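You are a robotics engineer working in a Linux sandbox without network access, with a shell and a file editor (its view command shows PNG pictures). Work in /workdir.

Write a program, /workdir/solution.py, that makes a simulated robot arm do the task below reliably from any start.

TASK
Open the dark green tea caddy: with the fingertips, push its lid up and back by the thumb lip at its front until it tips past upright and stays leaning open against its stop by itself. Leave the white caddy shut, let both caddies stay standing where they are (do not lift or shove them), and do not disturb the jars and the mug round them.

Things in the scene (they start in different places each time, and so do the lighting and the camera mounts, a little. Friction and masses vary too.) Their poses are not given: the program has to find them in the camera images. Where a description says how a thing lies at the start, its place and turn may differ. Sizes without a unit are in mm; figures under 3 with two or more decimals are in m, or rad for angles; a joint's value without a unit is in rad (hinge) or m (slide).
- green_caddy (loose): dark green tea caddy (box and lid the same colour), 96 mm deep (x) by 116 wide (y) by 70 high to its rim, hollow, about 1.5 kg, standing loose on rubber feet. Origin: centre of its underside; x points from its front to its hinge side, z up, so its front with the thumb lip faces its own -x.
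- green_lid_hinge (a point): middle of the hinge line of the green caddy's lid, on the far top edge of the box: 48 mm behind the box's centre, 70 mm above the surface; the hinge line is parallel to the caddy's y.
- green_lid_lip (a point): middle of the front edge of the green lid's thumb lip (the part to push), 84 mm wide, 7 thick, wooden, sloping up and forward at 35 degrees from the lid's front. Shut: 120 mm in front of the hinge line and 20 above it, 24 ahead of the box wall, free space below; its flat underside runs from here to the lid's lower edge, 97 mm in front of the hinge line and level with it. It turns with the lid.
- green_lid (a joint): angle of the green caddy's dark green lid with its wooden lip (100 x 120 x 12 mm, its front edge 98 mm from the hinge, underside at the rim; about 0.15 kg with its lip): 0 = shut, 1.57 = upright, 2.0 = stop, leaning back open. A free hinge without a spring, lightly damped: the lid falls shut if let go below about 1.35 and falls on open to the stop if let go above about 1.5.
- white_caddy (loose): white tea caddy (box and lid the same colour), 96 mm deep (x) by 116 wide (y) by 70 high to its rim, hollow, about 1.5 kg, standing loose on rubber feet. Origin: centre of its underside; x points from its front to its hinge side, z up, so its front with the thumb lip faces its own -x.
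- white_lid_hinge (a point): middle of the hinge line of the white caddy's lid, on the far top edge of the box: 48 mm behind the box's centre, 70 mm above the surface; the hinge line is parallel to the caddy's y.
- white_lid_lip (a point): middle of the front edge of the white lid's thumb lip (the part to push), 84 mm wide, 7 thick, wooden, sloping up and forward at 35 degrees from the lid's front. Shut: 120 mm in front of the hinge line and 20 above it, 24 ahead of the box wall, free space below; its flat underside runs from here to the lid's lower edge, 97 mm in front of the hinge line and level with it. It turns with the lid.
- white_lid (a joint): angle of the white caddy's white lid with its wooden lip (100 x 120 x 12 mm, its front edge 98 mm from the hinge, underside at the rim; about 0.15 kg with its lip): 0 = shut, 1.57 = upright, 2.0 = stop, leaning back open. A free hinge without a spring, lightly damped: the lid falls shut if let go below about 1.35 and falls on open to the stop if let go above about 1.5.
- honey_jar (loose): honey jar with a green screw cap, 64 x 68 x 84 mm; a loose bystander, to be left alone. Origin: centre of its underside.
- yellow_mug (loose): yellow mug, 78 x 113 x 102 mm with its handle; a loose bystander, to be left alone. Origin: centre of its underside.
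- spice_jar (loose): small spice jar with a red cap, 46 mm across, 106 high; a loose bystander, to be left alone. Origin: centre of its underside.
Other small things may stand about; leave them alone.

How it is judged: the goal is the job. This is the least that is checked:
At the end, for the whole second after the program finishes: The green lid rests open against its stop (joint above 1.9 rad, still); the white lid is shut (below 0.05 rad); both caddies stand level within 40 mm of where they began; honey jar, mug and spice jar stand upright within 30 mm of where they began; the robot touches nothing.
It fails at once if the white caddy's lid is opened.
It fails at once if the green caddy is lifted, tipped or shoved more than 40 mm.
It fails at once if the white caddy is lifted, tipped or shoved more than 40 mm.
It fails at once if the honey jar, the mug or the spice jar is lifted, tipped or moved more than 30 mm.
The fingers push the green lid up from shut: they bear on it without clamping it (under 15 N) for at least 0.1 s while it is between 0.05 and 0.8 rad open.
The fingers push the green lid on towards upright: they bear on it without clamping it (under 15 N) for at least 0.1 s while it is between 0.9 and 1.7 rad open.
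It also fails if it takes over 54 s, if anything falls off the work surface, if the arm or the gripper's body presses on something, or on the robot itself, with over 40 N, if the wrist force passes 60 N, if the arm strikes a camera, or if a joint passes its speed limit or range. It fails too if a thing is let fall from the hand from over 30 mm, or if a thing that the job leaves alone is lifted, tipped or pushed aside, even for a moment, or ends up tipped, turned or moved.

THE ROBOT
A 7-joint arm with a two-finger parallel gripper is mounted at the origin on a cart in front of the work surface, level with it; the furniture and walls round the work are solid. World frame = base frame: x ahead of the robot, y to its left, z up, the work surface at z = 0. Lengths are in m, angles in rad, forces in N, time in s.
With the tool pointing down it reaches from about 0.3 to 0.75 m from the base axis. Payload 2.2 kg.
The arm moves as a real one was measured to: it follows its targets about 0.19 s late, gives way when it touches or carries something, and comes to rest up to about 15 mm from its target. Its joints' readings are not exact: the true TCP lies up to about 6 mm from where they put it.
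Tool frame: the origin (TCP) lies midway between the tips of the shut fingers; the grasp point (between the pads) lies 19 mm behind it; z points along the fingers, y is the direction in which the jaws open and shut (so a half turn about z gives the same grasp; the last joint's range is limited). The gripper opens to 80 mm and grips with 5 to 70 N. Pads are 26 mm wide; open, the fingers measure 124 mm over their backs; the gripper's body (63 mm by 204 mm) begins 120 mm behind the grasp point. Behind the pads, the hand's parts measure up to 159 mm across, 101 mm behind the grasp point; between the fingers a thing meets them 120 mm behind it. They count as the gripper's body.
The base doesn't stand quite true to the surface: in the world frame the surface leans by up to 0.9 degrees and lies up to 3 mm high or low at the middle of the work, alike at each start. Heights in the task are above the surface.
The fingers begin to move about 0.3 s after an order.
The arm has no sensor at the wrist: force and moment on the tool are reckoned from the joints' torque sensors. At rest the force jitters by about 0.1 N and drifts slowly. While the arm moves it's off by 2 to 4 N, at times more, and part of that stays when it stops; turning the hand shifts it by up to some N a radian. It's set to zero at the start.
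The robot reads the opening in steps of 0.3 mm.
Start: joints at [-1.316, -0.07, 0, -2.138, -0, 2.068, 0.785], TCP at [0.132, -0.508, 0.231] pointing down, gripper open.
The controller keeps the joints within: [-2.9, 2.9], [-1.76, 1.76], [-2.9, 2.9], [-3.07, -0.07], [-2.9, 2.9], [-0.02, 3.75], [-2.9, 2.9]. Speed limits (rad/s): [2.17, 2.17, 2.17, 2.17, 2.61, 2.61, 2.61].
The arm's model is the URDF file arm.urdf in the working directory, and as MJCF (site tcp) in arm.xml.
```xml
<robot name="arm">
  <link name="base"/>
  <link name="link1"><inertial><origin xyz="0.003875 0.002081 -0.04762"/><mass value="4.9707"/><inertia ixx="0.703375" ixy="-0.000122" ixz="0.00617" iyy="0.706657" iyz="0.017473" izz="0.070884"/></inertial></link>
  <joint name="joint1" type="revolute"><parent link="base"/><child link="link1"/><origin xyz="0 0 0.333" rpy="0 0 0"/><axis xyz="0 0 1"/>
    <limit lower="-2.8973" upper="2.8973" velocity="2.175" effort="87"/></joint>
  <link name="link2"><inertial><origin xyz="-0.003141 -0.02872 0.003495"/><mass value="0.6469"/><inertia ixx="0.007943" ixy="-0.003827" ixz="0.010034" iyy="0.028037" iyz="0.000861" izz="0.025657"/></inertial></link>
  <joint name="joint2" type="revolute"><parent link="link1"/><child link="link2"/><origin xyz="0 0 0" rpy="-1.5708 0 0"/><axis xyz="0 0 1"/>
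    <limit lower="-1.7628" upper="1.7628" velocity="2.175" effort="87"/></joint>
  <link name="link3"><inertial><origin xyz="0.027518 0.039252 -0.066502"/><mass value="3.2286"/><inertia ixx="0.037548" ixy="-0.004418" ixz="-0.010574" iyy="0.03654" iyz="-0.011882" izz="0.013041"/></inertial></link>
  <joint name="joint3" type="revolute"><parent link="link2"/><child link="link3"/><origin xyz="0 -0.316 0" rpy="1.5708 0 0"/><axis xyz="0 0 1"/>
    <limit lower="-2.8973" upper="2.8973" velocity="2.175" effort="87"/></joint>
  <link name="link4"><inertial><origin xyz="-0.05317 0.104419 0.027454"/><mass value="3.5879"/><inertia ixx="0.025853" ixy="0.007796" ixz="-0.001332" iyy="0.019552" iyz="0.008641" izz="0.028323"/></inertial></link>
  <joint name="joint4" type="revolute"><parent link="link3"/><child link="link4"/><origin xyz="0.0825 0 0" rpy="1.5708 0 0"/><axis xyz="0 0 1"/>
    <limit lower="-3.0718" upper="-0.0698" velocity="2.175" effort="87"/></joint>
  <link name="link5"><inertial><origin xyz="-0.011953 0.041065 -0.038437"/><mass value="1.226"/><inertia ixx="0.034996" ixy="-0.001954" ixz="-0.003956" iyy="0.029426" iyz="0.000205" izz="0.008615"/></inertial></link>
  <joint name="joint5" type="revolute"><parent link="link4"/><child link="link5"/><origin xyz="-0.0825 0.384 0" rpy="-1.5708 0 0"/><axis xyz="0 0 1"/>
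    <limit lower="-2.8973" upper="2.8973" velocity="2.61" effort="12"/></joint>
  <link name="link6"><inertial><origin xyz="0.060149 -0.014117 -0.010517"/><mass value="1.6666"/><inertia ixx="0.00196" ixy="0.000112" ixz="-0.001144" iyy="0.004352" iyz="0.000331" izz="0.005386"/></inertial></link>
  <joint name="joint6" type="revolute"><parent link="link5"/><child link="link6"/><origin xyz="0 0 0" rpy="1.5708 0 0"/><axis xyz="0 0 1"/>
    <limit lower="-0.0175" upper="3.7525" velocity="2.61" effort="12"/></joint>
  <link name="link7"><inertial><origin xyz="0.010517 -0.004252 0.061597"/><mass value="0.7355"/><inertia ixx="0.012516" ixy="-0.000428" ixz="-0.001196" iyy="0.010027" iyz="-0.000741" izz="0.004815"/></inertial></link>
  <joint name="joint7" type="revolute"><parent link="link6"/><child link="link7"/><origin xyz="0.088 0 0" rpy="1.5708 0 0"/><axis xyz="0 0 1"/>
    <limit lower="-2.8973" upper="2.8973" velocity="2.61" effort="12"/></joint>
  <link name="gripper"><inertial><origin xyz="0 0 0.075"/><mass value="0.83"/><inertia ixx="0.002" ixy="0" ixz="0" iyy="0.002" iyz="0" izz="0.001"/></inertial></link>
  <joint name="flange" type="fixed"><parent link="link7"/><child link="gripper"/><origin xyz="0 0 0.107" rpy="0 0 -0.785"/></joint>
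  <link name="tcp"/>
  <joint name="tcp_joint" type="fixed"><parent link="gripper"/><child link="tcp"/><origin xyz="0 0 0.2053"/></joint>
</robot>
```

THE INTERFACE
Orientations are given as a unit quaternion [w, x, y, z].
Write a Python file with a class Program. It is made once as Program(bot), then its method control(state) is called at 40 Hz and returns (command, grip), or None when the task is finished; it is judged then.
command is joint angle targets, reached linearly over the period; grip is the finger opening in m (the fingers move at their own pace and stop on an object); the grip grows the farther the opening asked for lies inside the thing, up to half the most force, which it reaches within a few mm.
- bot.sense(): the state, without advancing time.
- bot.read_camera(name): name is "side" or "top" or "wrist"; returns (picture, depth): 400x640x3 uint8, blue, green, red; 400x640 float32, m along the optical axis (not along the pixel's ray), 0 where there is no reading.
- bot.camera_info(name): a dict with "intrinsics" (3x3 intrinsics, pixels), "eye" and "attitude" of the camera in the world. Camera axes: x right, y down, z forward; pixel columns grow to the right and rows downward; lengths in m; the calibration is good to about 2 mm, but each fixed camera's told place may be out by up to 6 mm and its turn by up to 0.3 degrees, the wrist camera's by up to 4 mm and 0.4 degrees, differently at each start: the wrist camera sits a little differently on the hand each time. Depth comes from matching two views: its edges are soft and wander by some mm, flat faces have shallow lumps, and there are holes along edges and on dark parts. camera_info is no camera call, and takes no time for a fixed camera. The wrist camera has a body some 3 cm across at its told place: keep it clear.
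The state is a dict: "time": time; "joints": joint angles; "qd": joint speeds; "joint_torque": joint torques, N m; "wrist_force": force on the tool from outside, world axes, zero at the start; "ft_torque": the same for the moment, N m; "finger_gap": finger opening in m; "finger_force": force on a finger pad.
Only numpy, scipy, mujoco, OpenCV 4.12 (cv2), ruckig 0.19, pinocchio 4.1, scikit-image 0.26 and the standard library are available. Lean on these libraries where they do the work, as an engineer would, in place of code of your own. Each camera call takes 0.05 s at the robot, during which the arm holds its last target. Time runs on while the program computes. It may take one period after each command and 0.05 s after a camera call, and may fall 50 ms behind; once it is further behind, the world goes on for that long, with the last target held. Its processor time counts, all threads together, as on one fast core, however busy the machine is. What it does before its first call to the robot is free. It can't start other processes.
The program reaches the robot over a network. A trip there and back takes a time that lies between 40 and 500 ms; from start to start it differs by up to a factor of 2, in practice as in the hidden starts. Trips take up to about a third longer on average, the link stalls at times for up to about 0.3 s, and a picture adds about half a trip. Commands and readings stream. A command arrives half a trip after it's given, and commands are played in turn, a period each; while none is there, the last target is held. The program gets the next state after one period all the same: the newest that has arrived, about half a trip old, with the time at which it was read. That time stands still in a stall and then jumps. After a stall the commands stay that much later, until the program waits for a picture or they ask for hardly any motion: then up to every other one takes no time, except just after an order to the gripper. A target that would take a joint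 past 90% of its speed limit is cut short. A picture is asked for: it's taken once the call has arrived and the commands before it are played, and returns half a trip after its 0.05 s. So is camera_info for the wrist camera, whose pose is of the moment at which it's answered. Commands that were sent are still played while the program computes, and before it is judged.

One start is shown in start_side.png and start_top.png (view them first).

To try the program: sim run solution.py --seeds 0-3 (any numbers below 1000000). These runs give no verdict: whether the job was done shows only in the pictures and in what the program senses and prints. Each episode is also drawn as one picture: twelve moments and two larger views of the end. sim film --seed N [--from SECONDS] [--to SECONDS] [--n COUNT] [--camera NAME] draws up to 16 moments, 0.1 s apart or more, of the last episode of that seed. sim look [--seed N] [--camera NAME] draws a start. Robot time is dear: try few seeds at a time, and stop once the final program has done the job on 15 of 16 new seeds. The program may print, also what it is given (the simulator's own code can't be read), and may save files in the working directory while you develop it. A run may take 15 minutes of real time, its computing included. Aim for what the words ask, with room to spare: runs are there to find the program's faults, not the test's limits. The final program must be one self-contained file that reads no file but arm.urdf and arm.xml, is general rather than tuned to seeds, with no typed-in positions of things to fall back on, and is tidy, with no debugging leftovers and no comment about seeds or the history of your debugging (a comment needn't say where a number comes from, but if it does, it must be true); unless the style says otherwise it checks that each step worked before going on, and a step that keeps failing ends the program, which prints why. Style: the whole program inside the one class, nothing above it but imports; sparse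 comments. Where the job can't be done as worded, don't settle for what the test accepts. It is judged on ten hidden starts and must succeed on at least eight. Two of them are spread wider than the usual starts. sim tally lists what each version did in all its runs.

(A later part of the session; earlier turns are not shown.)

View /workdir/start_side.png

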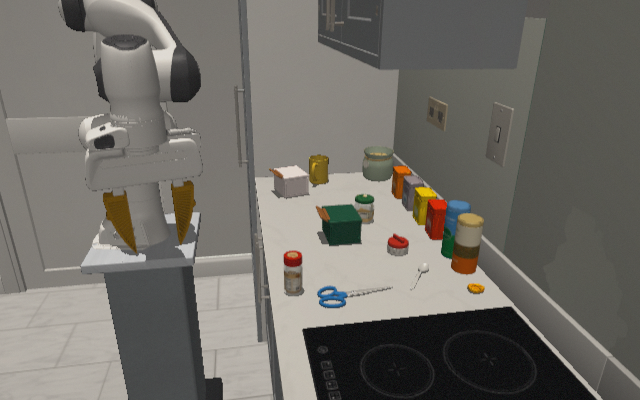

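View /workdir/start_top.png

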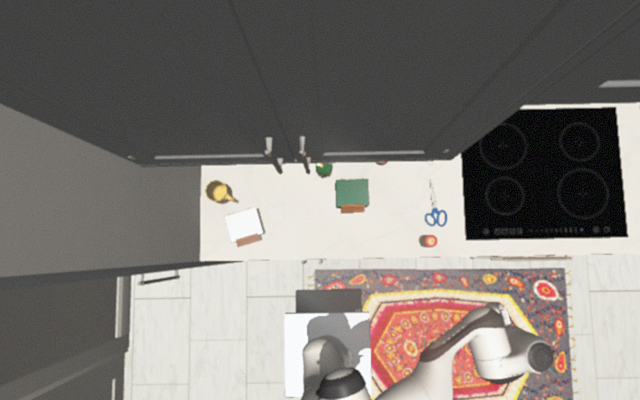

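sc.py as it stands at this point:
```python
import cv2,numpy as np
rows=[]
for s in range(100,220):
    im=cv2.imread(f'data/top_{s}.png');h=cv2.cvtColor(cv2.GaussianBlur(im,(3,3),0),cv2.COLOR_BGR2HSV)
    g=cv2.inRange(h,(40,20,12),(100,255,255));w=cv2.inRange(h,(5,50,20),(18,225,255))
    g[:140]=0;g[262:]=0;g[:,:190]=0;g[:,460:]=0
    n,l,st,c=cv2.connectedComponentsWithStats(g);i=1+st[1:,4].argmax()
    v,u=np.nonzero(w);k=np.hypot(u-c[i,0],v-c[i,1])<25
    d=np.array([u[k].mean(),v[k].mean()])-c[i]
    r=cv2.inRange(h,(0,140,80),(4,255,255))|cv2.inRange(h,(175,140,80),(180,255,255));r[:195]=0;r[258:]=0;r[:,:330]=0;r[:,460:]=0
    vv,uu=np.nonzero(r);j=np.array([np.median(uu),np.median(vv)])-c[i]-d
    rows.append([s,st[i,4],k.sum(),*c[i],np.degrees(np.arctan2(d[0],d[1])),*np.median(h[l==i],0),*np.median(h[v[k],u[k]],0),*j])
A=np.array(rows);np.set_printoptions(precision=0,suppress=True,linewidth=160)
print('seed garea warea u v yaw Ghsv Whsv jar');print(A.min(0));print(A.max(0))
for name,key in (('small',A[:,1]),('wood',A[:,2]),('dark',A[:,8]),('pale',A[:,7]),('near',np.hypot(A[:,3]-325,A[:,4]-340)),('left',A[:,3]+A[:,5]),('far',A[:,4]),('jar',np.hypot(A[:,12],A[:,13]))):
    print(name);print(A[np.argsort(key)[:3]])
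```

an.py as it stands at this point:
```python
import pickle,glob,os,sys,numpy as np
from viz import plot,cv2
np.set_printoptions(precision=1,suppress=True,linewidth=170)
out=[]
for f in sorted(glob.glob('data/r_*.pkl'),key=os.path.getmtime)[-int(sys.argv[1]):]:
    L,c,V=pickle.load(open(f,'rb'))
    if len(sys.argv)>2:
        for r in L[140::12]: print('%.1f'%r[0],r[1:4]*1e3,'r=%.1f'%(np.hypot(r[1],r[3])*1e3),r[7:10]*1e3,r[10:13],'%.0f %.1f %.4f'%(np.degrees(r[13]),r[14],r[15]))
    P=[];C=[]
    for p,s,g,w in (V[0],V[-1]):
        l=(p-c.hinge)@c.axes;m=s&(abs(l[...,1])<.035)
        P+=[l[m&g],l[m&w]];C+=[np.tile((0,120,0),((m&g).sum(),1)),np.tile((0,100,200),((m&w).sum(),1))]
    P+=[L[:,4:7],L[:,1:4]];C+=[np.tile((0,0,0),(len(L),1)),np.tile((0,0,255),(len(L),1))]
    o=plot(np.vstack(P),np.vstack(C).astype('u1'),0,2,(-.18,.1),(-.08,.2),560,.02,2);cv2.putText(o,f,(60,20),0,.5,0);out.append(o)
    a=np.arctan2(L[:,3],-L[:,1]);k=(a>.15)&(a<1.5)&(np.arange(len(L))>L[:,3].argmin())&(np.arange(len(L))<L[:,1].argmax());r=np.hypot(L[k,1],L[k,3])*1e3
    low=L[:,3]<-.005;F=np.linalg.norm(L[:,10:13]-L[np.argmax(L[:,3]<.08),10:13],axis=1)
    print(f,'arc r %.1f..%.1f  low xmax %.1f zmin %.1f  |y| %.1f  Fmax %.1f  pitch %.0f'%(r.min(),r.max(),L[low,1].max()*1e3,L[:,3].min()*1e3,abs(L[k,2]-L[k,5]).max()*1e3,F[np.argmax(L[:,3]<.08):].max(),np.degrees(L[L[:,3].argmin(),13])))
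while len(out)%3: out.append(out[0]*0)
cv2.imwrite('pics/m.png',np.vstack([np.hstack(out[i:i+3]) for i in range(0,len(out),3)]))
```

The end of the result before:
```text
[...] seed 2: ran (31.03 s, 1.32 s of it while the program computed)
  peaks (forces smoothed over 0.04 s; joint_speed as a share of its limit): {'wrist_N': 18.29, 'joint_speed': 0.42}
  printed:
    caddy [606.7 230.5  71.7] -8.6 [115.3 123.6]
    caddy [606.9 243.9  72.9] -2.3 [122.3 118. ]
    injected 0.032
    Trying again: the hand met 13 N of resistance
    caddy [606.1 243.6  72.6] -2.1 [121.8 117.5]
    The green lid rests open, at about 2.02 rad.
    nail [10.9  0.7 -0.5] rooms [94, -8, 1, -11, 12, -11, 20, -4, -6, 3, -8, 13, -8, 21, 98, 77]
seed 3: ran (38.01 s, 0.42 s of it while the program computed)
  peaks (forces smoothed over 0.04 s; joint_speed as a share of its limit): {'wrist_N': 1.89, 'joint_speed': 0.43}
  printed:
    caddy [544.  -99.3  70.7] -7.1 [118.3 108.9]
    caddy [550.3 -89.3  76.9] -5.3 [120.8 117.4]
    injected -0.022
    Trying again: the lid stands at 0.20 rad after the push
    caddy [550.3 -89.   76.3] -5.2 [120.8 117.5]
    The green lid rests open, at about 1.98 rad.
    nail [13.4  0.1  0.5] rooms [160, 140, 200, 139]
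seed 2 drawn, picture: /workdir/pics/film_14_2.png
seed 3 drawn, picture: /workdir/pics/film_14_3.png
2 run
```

```bash
cd /workdir; cat solution.py; sim run solution.py --seeds 5000-5007
```

```text
from collections import deque
from itertools import product
from types import SimpleNamespace

import cv2
import mujoco
import numpy as np
import ruckig
from scipy.interpolate import CubicSpline
from scipy.optimize import least_squares
from scipy.spatial import cKDTree
from scipy.spatial.transform import Rotation


class Program:
    """Hooks the shut fingertips under the green caddy's lip and swings them round its hinge.

    The steered point is the nail: the leading corner of the fingertips, on the camera's side.
    A caddy's frame has its origin mid-hinge, x from the lip to the hinge and z up.
    """

    PERIOD = 0.025
    GRIP = 0.002
    LAST_RETRY = 30.0
    FORCE_LIMIT = 12.0

    LID_THICKNESS = 0.012
    LID_OUTLINE = np.array([0.124, 0.120])
    LID_CENTRE_TO_HINGE = 0.060
    LIP_RADIUS = 0.109
    OPEN_ANGLE = 1.88

    # Nail waypoints in the caddy's frame: x, z.
    VIEW = (-0.152, 0.095)
    DESCENT = [(-0.143, 0.025), (-0.122, -0.028), (-0.111, -0.033)]
    RETREAT = (-0.075, 0.150)
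    ARC_END = np.radians(100)
    PITCH = np.radians(66)
    END_PITCH = np.radians(52)

    NAIL = np.array([0.012, 0.0, 0.0])
    LOWER = np.array([-2.75, -1.6, -2.75, -2.95, -2.75, 0.1, -2.75])
    UPPER = np.array([2.75, 1.6, 2.75, -0.2, 2.75, 3.6, 2.75])
    JOINT_STIFFNESS = np.diag([40.0, 30, 50, 25, 35, 25, 10])
    TOOL_STIFFNESS = np.diag([400.0, 400, 400, 15, 15, 15])
    FRICTION = np.array([0.7, 0.6, 0.6, 0.65, 0.68, 0.68, 0.28])

    # Spheres round the fingers, hand, camera and wrist in the tool frame: x, y, z, radius.
    HULL = np.array([
        [0, 0, -0.012, 0.016], [0, 0, -0.035, 0.021], [0, 0, -0.06, 0.028],
        [0, 0.018, -0.085, 0.021], [0, -0.018, -0.085, 0.021],
        [0, 0.022, -0.11, 0.022], [0, -0.022, -0.11, 0.022],
        [0, 0.055, -0.14, 0.03], [0, -0.055, -0.14, 0.03], [0, 0, -0.17, 0.045],
        [0, 0.075, -0.17, 0.042], [0, -0.075, -0.17, 0.042], [0.079, -0.01, -0.185, 0.03],
        [0, 0, -0.23, 0.06], [0, 0, -0.29, 0.055], [0, 0, -0.35, 0.055]])

    class Failure(Exception):
        pass

    def __init__(self, bot):
        self.bot = bot
        self.model = mujoco.MjModel.from_xml_path("arm.xml")
        self.data = mujoco.MjData(self.model)
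        self.nail = self.NAIL.copy()
        self.slip = np.zeros(7)
        self.trim = np.zeros(3)
        self.trail = deque(maxlen=48)
        self.state = self.reference = self.obstacles = self.last_reading = None
        self.script = self.run()

    def control(self, state):
        self.state = state
        try:
            return next(self.script), self.GRIP
        except StopIteration:
            return None
        except self.Failure as reason:
            print("Giving up:", reason)
            return None

    # The task

    def run(self):
        self.reference = np.array(self.state["joints"])
        caddy = self.survey()
        yield from self.follow(*self.plan(self.transit_paths, caddy), 0.5, trimming=False)
        if self.state["finger_gap"] > self.GRIP + 0.004:
            raise self.Failure("the fingers have not shut")
        while True:
            caddy = yield from self.inspect(caddy)
            trouble = yield from self.push_lid(caddy)
            yield from self.hold(0.8)
            angle = self.lid_angle(caddy)
            if angle is None or angle < self.OPEN_ANGLE:
                yield from self.hold(1.0)
                angle = self.lid_angle(caddy)
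            if angle is None:
                raise self.Failure("the lid can't be seen after the push")
            if angle >= self.OPEN_ANGLE:
                print(f"The green lid rests open, at about {angle:.2f} rad.")
                return
            trouble = trouble or f"the lid stands at {angle:.2f} rad after the push"
            if self.state["time"] > self.LAST_RETRY:
                raise self.Failure(trouble)
            print("Trying again:", trouble)
            yield from self.follow(*self.plan(self.view_paths, caddy), 0.1)

    def survey(self):
        for _ in range(3):
            top, side = self.look("top"), self.look("side")
            # The side camera smears low things, so it only adds the walls and the cabinet.
            self.obstacles = np.vstack([self.solid_points(top, 0.025), self.solid_points(side, 0.16)])
            for view in (top, side):
                caddy = self.find_caddy(view)
                if caddy is not None:
                    return caddy
        raise self.Failure("the fixed cameras don't show the green caddy")

    def inspect(self, rough):
        for _ in range(3):
            yield from self.hold(0.6)
            view = self.look("wrist")
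            caddy = self.find_caddy(view)
            if caddy is not None:
                if np.abs(caddy.size - self.LID_OUTLINE).max() < 0.010:
                    self.calibrate_nail(view)
                    return caddy
                rough = caddy
            yield from self.follow(*self.plan(self.view_paths, rough), 0.1)
        raise self.Failure("the wrist camera doesn't show the whole shut lid")

    def push_lid(self, caddy):
        """Returns what went wrong, if anything, once the hand is clear of the caddy."""
        descent, swing, retreat = self.plan(self.push_paths, caddy)
        baseline = np.array(self.state["wrist_force"])
        done = []
        trouble = yield from self.guarded(self.follow(descent, 0.045), baseline, done)
        if not trouble:
            trouble = yield from self.guarded(self.settle(), baseline, done)
        if not trouble:
            trouble = yield from self.guarded(self.follow(swing, 0.035), baseline, done)
        if trouble:
            yield from self.follow([self.reference] + done[::-8] + [descent[0]], 0.06)
            return trouble
        yield from self.hold(0.5)
        yield from self.follow(retreat, 0.1)
        return None

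    # Motion

    def guarded(self, motion, baseline, done):
        strained = 0
        while True:
            try:
                command = next(motion)
            except StopIteration as end:
                return end.value
            yield command
            done.append(self.reference)
            force = np.linalg.norm(self.state["wrist_force"] - baseline)
            strained = strained + 1 if force > self.FORCE_LIMIT else 0
            if strained >= 4:
                return f"the hand met {force:.0f} N of resistance"

    def settle(self):
        yield from self.hold(0.5)
        for _ in range(12):
            miss = np.linalg.norm(self.nail_at(self.reference) - self.nail_at(self.state["joints"]))
            if miss < 0.003:
                break
            yield from self.hold(0.2)
        return None if miss < 0.007 else f"the fingertips stop {miss * 1000:.0f} mm off the lip"

    def hold(self, seconds):
        for _ in range(round(seconds / self.PERIOD)):
            yield self.servo(self.reference)

    def follow(self, path, speed, trimming=True):
        path = np.array(path)
        travel = np.linalg.norm(np.diff([self.nail_at(q) for q in path], axis=0), axis=1)
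        spans = np.maximum(travel / speed, np.abs(np.diff(path, axis=0)).max(axis=1) / 0.9)
        knots = np.r_[0, np.cumsum(np.maximum(spans, 0.01))]
        spline = CubicSpline(knots, path, bc_type="natural")
        request, timing = ruckig.InputParameter(1), ruckig.Trajectory(1)
        request.current_position, request.target_position = [0.0], [knots[-1]]
        request.max_velocity, request.max_acceleration, request.max_jerk = [1.0], [2.0], [10.0]
        ruckig.Ruckig(1).calculate(request, timing)
        for t in np.arange(self.PERIOD, timing.duration + self.PERIOD, self.PERIOD):
            progress = timing.at_time(min(t, timing.duration))[0][0]
            yield self.servo(spline(progress), trimming)

    def servo(self, q, trimming=True):
        """The joint targets that make the soft, sticky arm really follow q."""
        self.slip = np.clip(self.slip + np.clip((q - self.reference) / 0.003, -0.2, 0.2), -1, 1)
        self.reference = q
        self.trail.append(self.nail_at(q))
        # Readings lag by an unknown time, so only the miss from the recent trail is integrated.
        if trimming and self.state["time"] != self.last_reading:
            misses = np.array(self.trail) - self.nail_at(self.state["joints"])
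            miss = misses[np.argmin(np.linalg.norm(misses, axis=1))]
            self.trim = np.clip(self.trim + 0.9 * self.PERIOD * miss, -0.015, 0.015)
        self.last_reading = self.state["time"]

        jacobian = np.zeros((6, 7))
        self.tool_pose(q)
        mujoco.mj_comPos(self.model, self.data)
        mujoco.mj_jacBody(self.model, self.data, jacobian[:3], jacobian[3:], self.model.nbody - 1)
        stiffness = self.JOINT_STIFFNESS + jacobian.T @ self.TOOL_STIFFNESS @ jacobian
        compliance = np.linalg.inv(stiffness)
        mujoco.mj_jacSite(self.model, self.data, jacobian[:3], None, 0)
        give = compliance @ jacobian[:3].T
        command = (q + compliance @ (self.FRICTION * self.slip)
                   + give @ np.linalg.solve(jacobian[:3] @ give, self.trim))
        return np.clip(command, self.LOWER - 0.08, self.UPPER + 0.08)

    # Kinematics and planning

    def tool_pose(self, q):
        self.data.qpos[:] = q
        mujoco.mj_kinematics(self.model, self.data)
        return self.data.site_xpos[0].copy(), self.data.site_xmat[0].reshape(3, 3).copy()

    def nail_at(self, q):
        origin, axes = self.tool_pose(q)
        return origin + axes @ self.nail

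    @staticmethod
    def place(caddy, x, z, y=0.0):
        return caddy.hinge + caddy.axes @ (x, y, z)

    def solve(self, start, point, pitch, frame, lean=0.0, inertia=6.0):
        """Puts the nail on the point; the hand's attitude yields where the joints need it to."""
        along = frame @ (np.cos(pitch), 0, -np.sin(pitch))

        def residual(q):
            origin, axes = self.tool_pose(q)
            attitude = [axes[:, 0] @ along / 0.04, axes[:, 0] @ frame[:, 1] / 0.025,
                        (axes[:, 2] @ frame[:, 1] - lean) / 0.06]
            return np.concatenate([(origin + axes @ self.nail - point) / 0.0003, attitude,
                                   [q[2] / 0.12, q[4] / 0.7], inertia * (q - start)])

        guess = np.clip(start, self.LOWER + 1e-4, self.UPPER - 1e-4)
        q = least_squares(residual, guess, bounds=(self.LOWER, self.UPPER), ftol=1e-4).x
        if np.linalg.norm(self.nail_at(q) - point) > 0.002:
            raise self.Failure("the green caddy is out of reach")
        return q

    def solve_path(self, start, targets, caddy, lean):
        path = [start]
        for point, pitch in targets:
            path.append(self.solve(path[-1], point, pitch, caddy.axes, lean))
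        return path

    def plan(self, make_paths, caddy):
        """Tries ever more awkward stances of the hand until one leaves room to spare."""
        local = (self.obstacles - caddy.hinge) @ caddy.axes
        own = np.all(np.abs(local - (-0.06, 0, -0.02)) < (0.092, 0.08, 0.07), axis=1)
        others = cKDTree(self.obstacles[~own])
        best_room, best = -np.inf, None
        for steeper, dodge in product((0, 0.14), (0, 1, -1, 2, -2, 3, -3)):
            paths = make_paths(caddy, self.PITCH + steeper, -0.1 * dodge, 0.008 * dodge)
            room = self.clearance(np.vstack(paths)[1:], others)
            if room > best_room + 0.002:
                best_room, best = room, paths
            if room > 0.02:
                break
        if best_room < 0:
            raise self.Failure("there is no clear way for the hand")
        return best

    def transit_paths(self, caddy, pitch, lean, shift):
        start, goal = self.reference, self.place(caddy, *self.VIEW, shift)
        bearing = np.arctan2(goal[1], goal[0])
        turn = bearing - np.arctan2(caddy.axes[1, 0], caddy.axes[0, 0])
        guess = np.array([bearing, -0.3, 0, -2.7, 0, 2.7, np.pi / 4 + turn])
        view = self.solve(guess, goal, pitch, caddy.axes, lean, inertia=0.5)
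        # Swing round with the arm drawn in and raised, clear of the wall cabinet and the jars.
        frame = Rotation.from_euler("z", 0.4 * start[0] + 0.6 * bearing).as_matrix()
        via = self.solve(0.4 * start + 0.6 * view, frame @ (0.44, 0, 0.23), np.radians(76), frame)
        return [CubicSpline([0, 0.6, 1], [start, via, view])(np.linspace(0, 1, 21))]

    def view_paths(self, caddy, pitch, lean, shift):
        points = np.linspace(self.nail_at(self.reference), self.place(caddy, *self.VIEW, shift), 6)
        return [self.solve_path(self.reference, [(p, pitch) for p in points[1:]], caddy, lean)]

    def push_paths(self, caddy, pitch, lean, shift):
        corners = [self.nail_at(self.reference)]
        corners += [self.place(caddy, x, z, shift) for x, z in self.DESCENT]
        points = [p for a, b, count in zip(corners, corners[1:], (5, 5, 1))
                  for p in np.linspace(a, b, count + 1)[1:]]
        descent = self.solve_path(self.reference, [(p, pitch) for p in points], caddy, lean)

        angles = np.linspace(-0.1, self.ARC_END, 17)
        pitches = np.linspace(pitch, self.END_PITCH, len(angles))
        points = [self.place(caddy, -self.LIP_RADIUS * np.cos(a), self.LIP_RADIUS * np.sin(a), shift)
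                  for a in angles]
        swing = self.solve_path(descent[-1], zip(points, pitches), caddy, lean)

        points = np.linspace(points[-1], self.place(caddy, *self.RETREAT, shift), 5)[1:]
        retreat = self.solve_path(swing[-1], [(p, self.END_PITCH) for p in points], caddy, lean)
        return descent, swing, retreat

    def clearance(self, path, tree):
        centres = []
        for q in path:
            origin, axes = self.tool_pose(q)
            centres.append(np.vstack([origin + self.HULL[:, :3] @ axes.T, self.data.body("link5").xpos]))
        distances = tree.query(centres, distance_upper_bound=0.2)[0]
        return (distances - np.r_[self.HULL[:, 3], 0.09]).min()

    # Vision

    def look(self, name):
        picture, depth = self.bot.read_camera(name)
        info = self.bot.camera_info(name)
        eye, lens = np.array(info["eye"]), np.array(info["intrinsics"])
        axes = Rotation.from_quat(np.roll(info["attitude"], -1)).as_matrix()
        rows, columns = np.indices(depth.shape)
        rays = np.dstack([columns, rows, np.ones(depth.shape)]) @ (axes @ np.linalg.inv(lens)).T
        if name != "wrist":
            depth = self.rescale_depth(eye, rays, depth)
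        hsv = cv2.cvtColor(cv2.GaussianBlur(picture, (3, 3), 0), cv2.COLOR_BGR2HSV)
        return SimpleNamespace(
            eye=eye, axes=axes, lens=lens, rays=rays, depth=depth, seen=depth > 0,
            points=eye + rays * depth[..., None], saturation=hsv[..., 1],
            green=cv2.inRange(hsv, (40, 20, 12), (100, 255, 255)) > 0,
            wood=cv2.inRange(hsv, (5, 50, 20), (18, 225, 255)) > 0,
            finger=(cv2.inRange(hsv, (12, 110, 12), (28, 255, 255)) > 0) & (depth < 0.6))

    @staticmethod
    def rescale_depth(eye, rays, depth):
        """Scales a far camera's depth so that the work surface comes out at z = 0."""
        points = (eye + rays * depth[..., None])[depth > 0]
        surface = np.all((points > (0.3, -0.45, -0.04)) & (points < (0.8, 0.45, 0.04)), axis=1)
        if surface.sum() < 500:
            return depth
        return depth * eye[2] / (eye[2] - np.median(points[surface, 2]))

    @staticmethod
    def solid_points(view, floor):
        """Thinned points above a given height, without the robot or stray depth readings."""
        points = view.points[view.seen]
        points = points[np.all((points > (0.28, -0.8, floor)) & (points < (1.0, 0.8, 0.9)), axis=1)]
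        cells = np.floor(points / 0.008).astype(int) @ (1, 1 << 10, 1 << 20)
        points = points[np.unique(cells, return_index=True)[1]]
        return points[cKDTree(points).query(points, k=8)[0][:, -1] < 0.018]

    def find_caddy(self, view):
        heights = view.points[..., 2]
        level = view.seen & (heights > 0.055) & (heights < 0.115)
        mask = cv2.morphologyEx(np.uint8(view.green & level), cv2.MORPH_CLOSE, np.ones((3, 3)))
        labels = cv2.connectedComponents(mask)[1].ravel()
        pixel_areas = (mask * (view.depth / view.lens[0, 0]) ** 2).ravel()
        large = np.bincount(labels, pixel_areas) > 0.003
        if not large.any():
            return None
        greenness = np.bincount(labels, pixel_areas * view.saturation.ravel())
        lid = (labels == np.argmax(greenness * large)).reshape(level.shape) & level
        top = np.median(heights[lid])

        def on_level(pixels, height):
            rays = view.rays[pixels]
            return (view.eye + rays * (height - view.eye[2]) / rays[:, 2:])[:, :2]

        lid = on_level(lid & (np.abs(heights - top) < 0.012), top)
        centre, _, turn = cv2.minAreaRect(np.float32(lid))
        lip = on_level(view.wood & level, top + 0.008) - centre
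        lip = lip[np.linalg.norm(lip, axis=1) < 0.09]
        if len(lip) < 15:
            return None
        backwards = -np.median(lip, axis=0)
        quarters = round((np.degrees(np.arctan2(backwards[1], backwards[0])) - turn) / 90)
        axes = Rotation.from_euler("z", turn + 90 * quarters, degrees=True).as_matrix()
        lid, lip = (lid - centre) @ axes[:2, :2], lip @ axes[:2, :2]
        lip = lip[np.abs(lip[:, 1]) < 0.045]
        if len(lip) < 10:
            return None
        front, back = np.percentile(lip[:, 0], 1), lid[:, 0].max()
        hinge = (np.r_[centre, top - self.LID_THICKNESS]
                 + axes[:, 0] * ((front + back) / 2 + self.LID_CENTRE_TO_HINGE))
        size = np.array([back - front, np.ptp(lid[:, 1])])
        return SimpleNamespace(hinge=hinge, axes=axes, size=size)

    def calibrate_nail(self, view):
        """Moves the nail to where this camera sees it, which cancels the error in its mount."""
        origin, axes = self.tool_pose(self.bot.sense()["joints"])
        expected = origin + axes @ self.NAIL - view.eye
        pixel = view.lens @ view.axes.T @ expected
        column, row = np.round(pixel[:2] / pixel[2]).astype(int)
        window = np.s_[row - 14:row + 30, column - 25:column + 25]
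        finger = view.finger[window]
        bare = np.flatnonzero(finger.sum(axis=1) < 3)
        if len(bare) == 0 or bare[-1] > 28:
            return
        tip = bare[-1] + 1
        ray = view.rays[window][tip, round(np.nonzero(finger[tip:tip + 6])[1].mean())]
        shift = axes.T @ (ray * (ray @ expected) / (ray @ ray) - expected)
        if np.linalg.norm(shift) < 0.008:
            self.nail = self.NAIL + shift

    def lid_angle(self, caddy):
        view = self.look("wrist")
        x, y, z = ((view.points[view.green & view.seen] - caddy.hinge) @ caddy.axes).T
        radius = np.hypot(x, z)
        lid = (np.abs(y) < 0.05) & (radius > 0.05) & (radius < 0.095) & (z > 0.004)
        return np.median(np.arctan2(z, -x)[lid]) if lid.sum() > 200 else None
seed 5000: ran (19.6 s, 0.24 s of it while the program computed)
  peaks (forces smoothed over 0.04 s; joint_speed as a share of its limit): {'wrist_N': 1.45, 'joint_speed': 0.43}
  printed:
    The green lid rests open, at about 2.01 rad.
seed 5001: ran (19.89 s, 0.23 s of it while the program computed)
  peaks (forces smoothed over 0.04 s; joint_speed as a share of its limit): {'wrist_N': 1.63, 'joint_speed': 0.43}
  printed:
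    The green lid rests open, at about 2.00 rad.
seed 5002: ran (20.86 s, 0.27 s of it while the program computed)
  peaks (forces smoothed over 0.04 s; joint_speed as a share of its limit): {'wrist_N': 1.51, 'joint_speed': 0.42}
  printed:
    The green lid rests open, at about 1.99 rad.
seed 5003: ran (20.56 s, 0.26 s of it while the program computed)
  peaks (forces smoothed over 0.04 s; joint_speed as a share of its limit): {'wrist_N': 1.5, 'joint_speed': 0.42}
  printed:
    The green lid rests open, at about 2.01 rad.
seed 5004: ran (20.51 s, 0.2 s of it while the program computed)
  peaks (forces smoothed over 0.04 s; joint_speed as a share of its limit): {'wrist_N': 1.81, 'joint_speed': 0.4}
  printed:
    The green lid rests open, at about 2.00 rad.
seed 5005: ran (19.75 s, 0.23 s of it while the program computed)
  peaks (forces smoothed over 0.04 s; joint_speed as a share of its limit): {'wrist_N': 2.49, 'joint_speed': 0.43}
  printed:
    The green lid rests open, at about 1.99 rad.
seed 5006: ran (20.65 s, 0.28 s of it while the program computed)
  peaks (forces smoothed over 0.04 s; joint_speed as a share of its limit): {'wrist_N': 2.68, 'joint_speed': 0.44}
  printed:
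    The green lid rests open, at about 2.01 rad.
seed 5007: ran (19.63 s, 0.25 s of it while the program computed)
  peaks (forces smoothed over 0.04 s; joint_speed as a share of its limit): {'wrist_N': 1.67, 'joint_speed': 0.41}
  printed:
    The green lid rests open, at about 1.99 rad.
seed 5000 drawn, picture: /workdir/pics/film_22_5000.png
seed 5001 drawn, picture: /workdir/pics/film_22_5001.png
seed 5002 drawn, picture: /workdir/pics/film_22_5002.png
seed 5003 drawn, picture: /workdir/pics/film_22_5003.png
seed 5004 drawn, picture: /workdir/pics/film_22_5004.png
seed 5005 drawn, picture: /workdir/pics/film_22_5005.png
seed 5006 drawn, picture: /workdir/pics/film_22_5006.png
seed 5007 drawn, picture: /workdir/pics/film_22_5007.png
8 run
```

```bash
cd /workdir; cat > ed.py <<'E'
s=open('solution.py').read()
a=s[s.index("        radius = np.hypot(x, z)\n"):]
s=s.replace(a,"""        radius, angle = np.hypot(x, z), np.arctan2(z, -x)
        lid = (np.abs(y) < 0.05) & (radius > 0.05) & (radius < 0.095) & (angle > 0.04) & (angle < 2.2)
        return np.median(angle[lid]) if lid.sum() > 200 else None
""")
open('solution.py','w').write(s)
E
python ed.py; sim run solution.py --seeds 6000-6007 | grep -v drawn
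```

```text
seed 6000: ran (19.62 s, 0.27 s of it while the program computed)
  peaks (forces smoothed over 0.04 s; joint_speed as a share of its limit): {'wrist_N': 1.67, 'joint_speed': 0.42}
  printed:
    The green lid rests open, at about 2.01 rad.
seed 6001: ran (20.08 s, 0.25 s of it while the program computed)
  peaks (forces smoothed over 0.04 s; joint_speed as a share of its limit): {'wrist_N': 1.82, 'joint_speed': 0.43}
  printed:
    The green lid rests open, at about 2.01 rad.
seed 6002: ran (20.28 s, 0.24 s of it while the program computed)
  peaks (forces smoothed over 0.04 s; joint_speed as a share of its limit): {'wrist_N': 1.52, 'joint_speed': 0.42}
  printed:
    The green lid rests open, at about 1.98 rad.
seed 6003: ran (20.26 s, 0.25 s of it while the program computed)
  peaks (forces smoothed over 0.04 s; joint_speed as a share of its limit): {'wrist_N': 1.53, 'joint_speed': 0.42}
  printed:
    The green lid rests open, at about 2.00 rad.
seed 6004: ran (19.49 s, 0.23 s of it while the program computed)
  peaks (forces smoothed over 0.04 s; joint_speed as a share of its limit): {'wrist_N': 1.6, 'joint_speed': 0.42}
  printed:
    The green lid rests open, at about 1.99 rad.
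seed 6005: ran (20.4 s, 0.26 s of it while the program computed)
  peaks (forces smoothed over 0.04 s; joint_speed as a share of its limit): {'wrist_N': 2.97, 'joint_speed': 0.45}
  printed:
    The green lid rests open, at about 1.98 rad.
seed 6006: ran (21.17 s, 0.23 s of it while the program computed)
  peaks (forces smoothed over 0.04 s; joint_speed as a share of its limit): {'wrist_N': 1.86, 'joint_speed': 0.4}
  printed:
    The green lid rests open, at about 1.99 rad.
seed 6007: ran (21.07 s, 0.24 s of it while the program computed)
  peaks (forces smoothed over 0.04 s; joint_speed as a share of its limit): {'wrist_N': 1.38, 'joint_speed': 0.42}
  printed:
    The green lid rests open, at about 2.00 rad.
8 run
```

```bash
cd /workdir; sim run solution.py --seeds 6008-6015 | grep -v drawn; sim tally solution.py | tail -30
for s in $(seq 6000 6015); do f=$(sim look --seed $s --camera top | cut -d' ' -f2); mv $f data/top_$s.png; done
python -c "
import cv2,glob,numpy as np
T=[]
for s in range(6000,6016):
    e=cv2.imread(glob.glob(f'pics/film_*_{s}.png')[0])[675:,600:]
    a=cv2.imread(f'data/top_{s}.png')
    a=cv2.resize(a[:,53:587],(600,450))
    t=np.vstack([cv2.resize(x[160:310,130:480],None,fx=1.35,fy=1.35) for x in (a,e)]);cv2.putText(t,str(s),(5,20),0,.6,(0,0,255),2);T.append(t)
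cv2.imwrite('pics/m.png',np.vstack([np.hstack(T[i:i+4]) for i in range(0,16,4)]))"
```

View /workdir/pics/m.png

```text
seed 6008: ran (20.75 s, 0.23 s of it while the program computed)
  peaks (forces smoothed over 0.04 s; joint_speed as a share of its limit): {'wrist_N': 1.89, 'joint_speed': 0.41}
  printed:
    The green lid rests open, at about 2.00 rad.
seed 6009: ran (20.32 s, 0.26 s of it while the program computed)
  peaks (forces smoothed over 0.04 s; joint_speed as a share of its limit): {'wrist_N': 2.9, 'joint_speed': 0.45}
  printed:
    The green lid rests open, at about 1.99 rad.
seed 6010: ran (20.4 s, 0.25 s of it while the program computed)
  peaks (forces smoothed over 0.04 s; joint_speed as a share of its limit): {'wrist_N': 1.55, 'joint_speed': 0.42}
  printed:
    The green lid rests open, at about 2.00 rad.
seed 6011: ran (20.16 s, 0.26 s of it while the program computed)
  peaks (forces smoothed over 0.04 s; joint_speed as a share of its limit): {'wrist_N': 1.65, 'joint_speed': 0.42}
  printed:
    The green lid rests open, at about 2.00 rad.
seed 6012: ran (19.34 s, 0.23 s of it while the program computed)
  peaks (forces smoothed over 0.04 s; joint_speed as a share of its limit): {'wrist_N': 1.75, 'joint_speed': 0.42}
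  printed:
    The green lid rests open, at about 2.00 rad.
seed 6013: ran (19.44 s, 0.23 s of it while the program computed)
  peaks (forces smoothed over 0.04 s; joint_speed as a share of its limit): {'wrist_N': 2.94, 'joint_speed': 0.44}
  printed:
    The green lid rests open, at about 1.98 rad.
seed 6014: ran (19.87 s, 0.24 s of it while the program computed)
  peaks (forces smoothed over 0.04 s; joint_speed as a share of its limit): {'wrist_N': 1.6, 'joint_speed': 0.43}
  printed:
    The green lid rests open, at about 2.01 rad.
seed 6015: ran (20.08 s, 0.23 s of it while the program computed)
  peaks (forces smoothed over 0.04 s; joint_speed as a share of its limit): {'wrist_N': 2.18, 'joint_speed': 0.42}
  printed:
    The green lid rests open, at about 2.00 rad.
8 run
version 1, probe.py: 1 runs, on seeds 2; peak wrist force 0 N, highest fall 0 mm, largest shift of a thing to be left alone 0 mm
version 2, probe2.py: 2 runs, on seeds 2-3; peak wrist force 1 N, highest fall 0 mm, largest shift of a thing to be left alone 0 mm
version 3, dev.py: 3 runs, on seeds 2-4; peak wrist force 2 N, highest fall 0 mm, largest shift of a thing to be left alone 0 mm
version 4, dev.py: 6 runs, on seeds 130,139,173,190,199,219; peak wrist force 2 N, highest fall 0 mm, largest shift of a thing to be left alone 0 mm
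version 5, dev.py: 2 runs, on seeds 2-3; peak wrist force 18 N, highest fall 0 mm, largest shift of a thing to be left alone 0 mm
version 6, solution.py: 8 runs, on seeds 5000-5007; peak wrist force 3 N, highest fall 0 mm, largest shift of a thing to be left alone 0 mm
version 7, solution.py as it stands: 16 runs, on seeds 6000-6015; peak wrist force 3 N, highest fall 0 mm, largest shift of a thing to be left alone 0 mm
```

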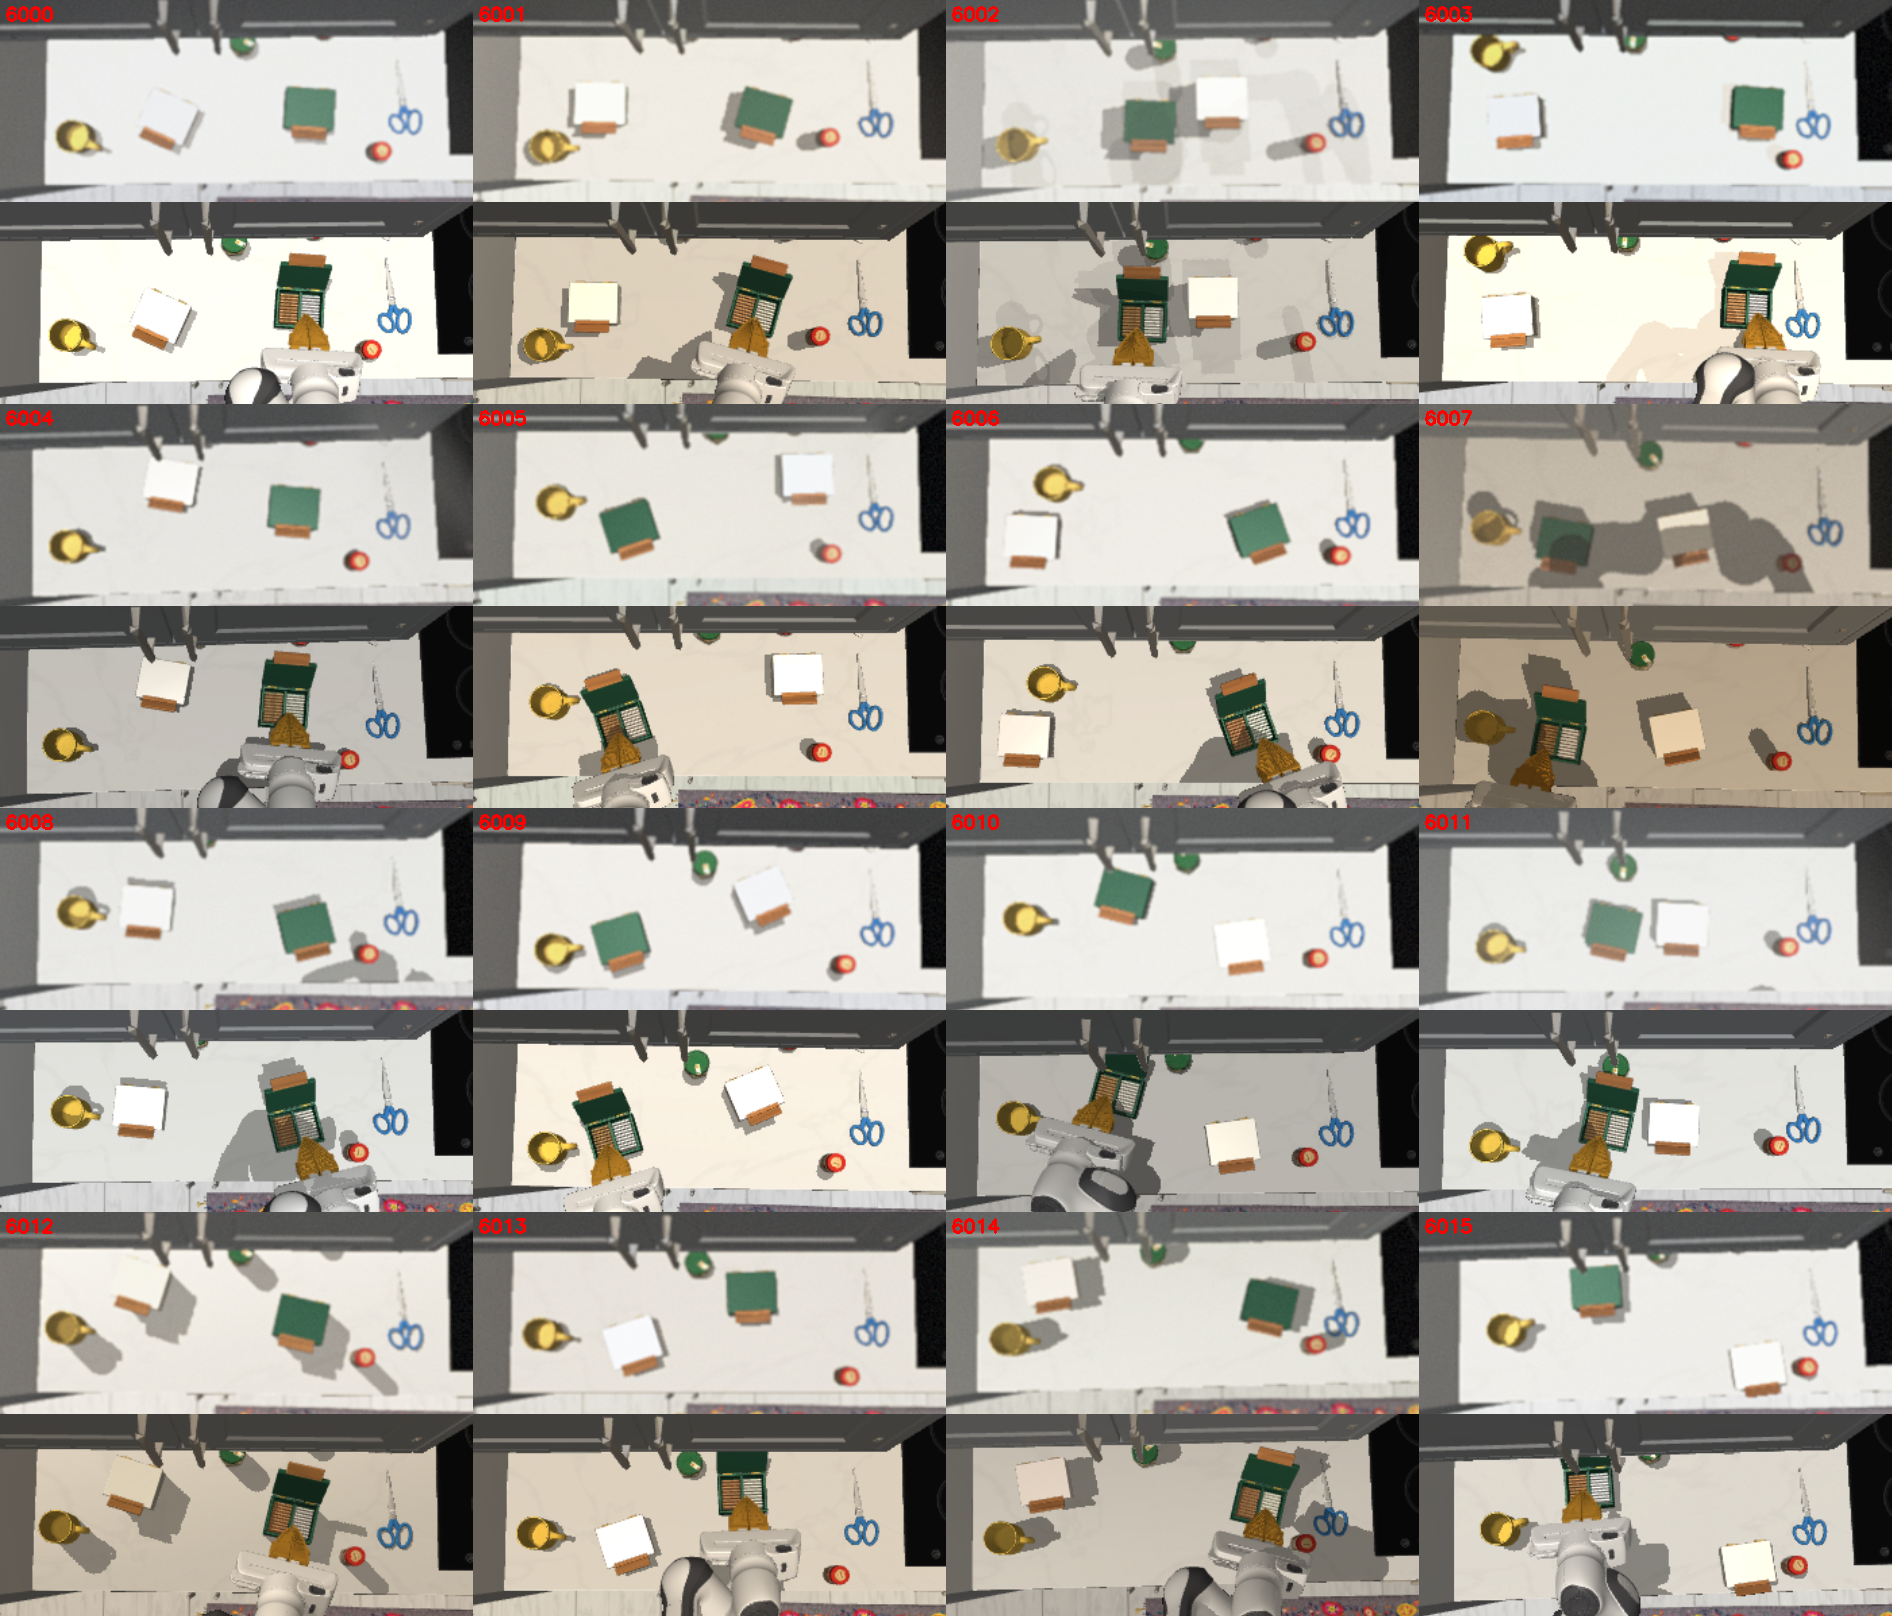

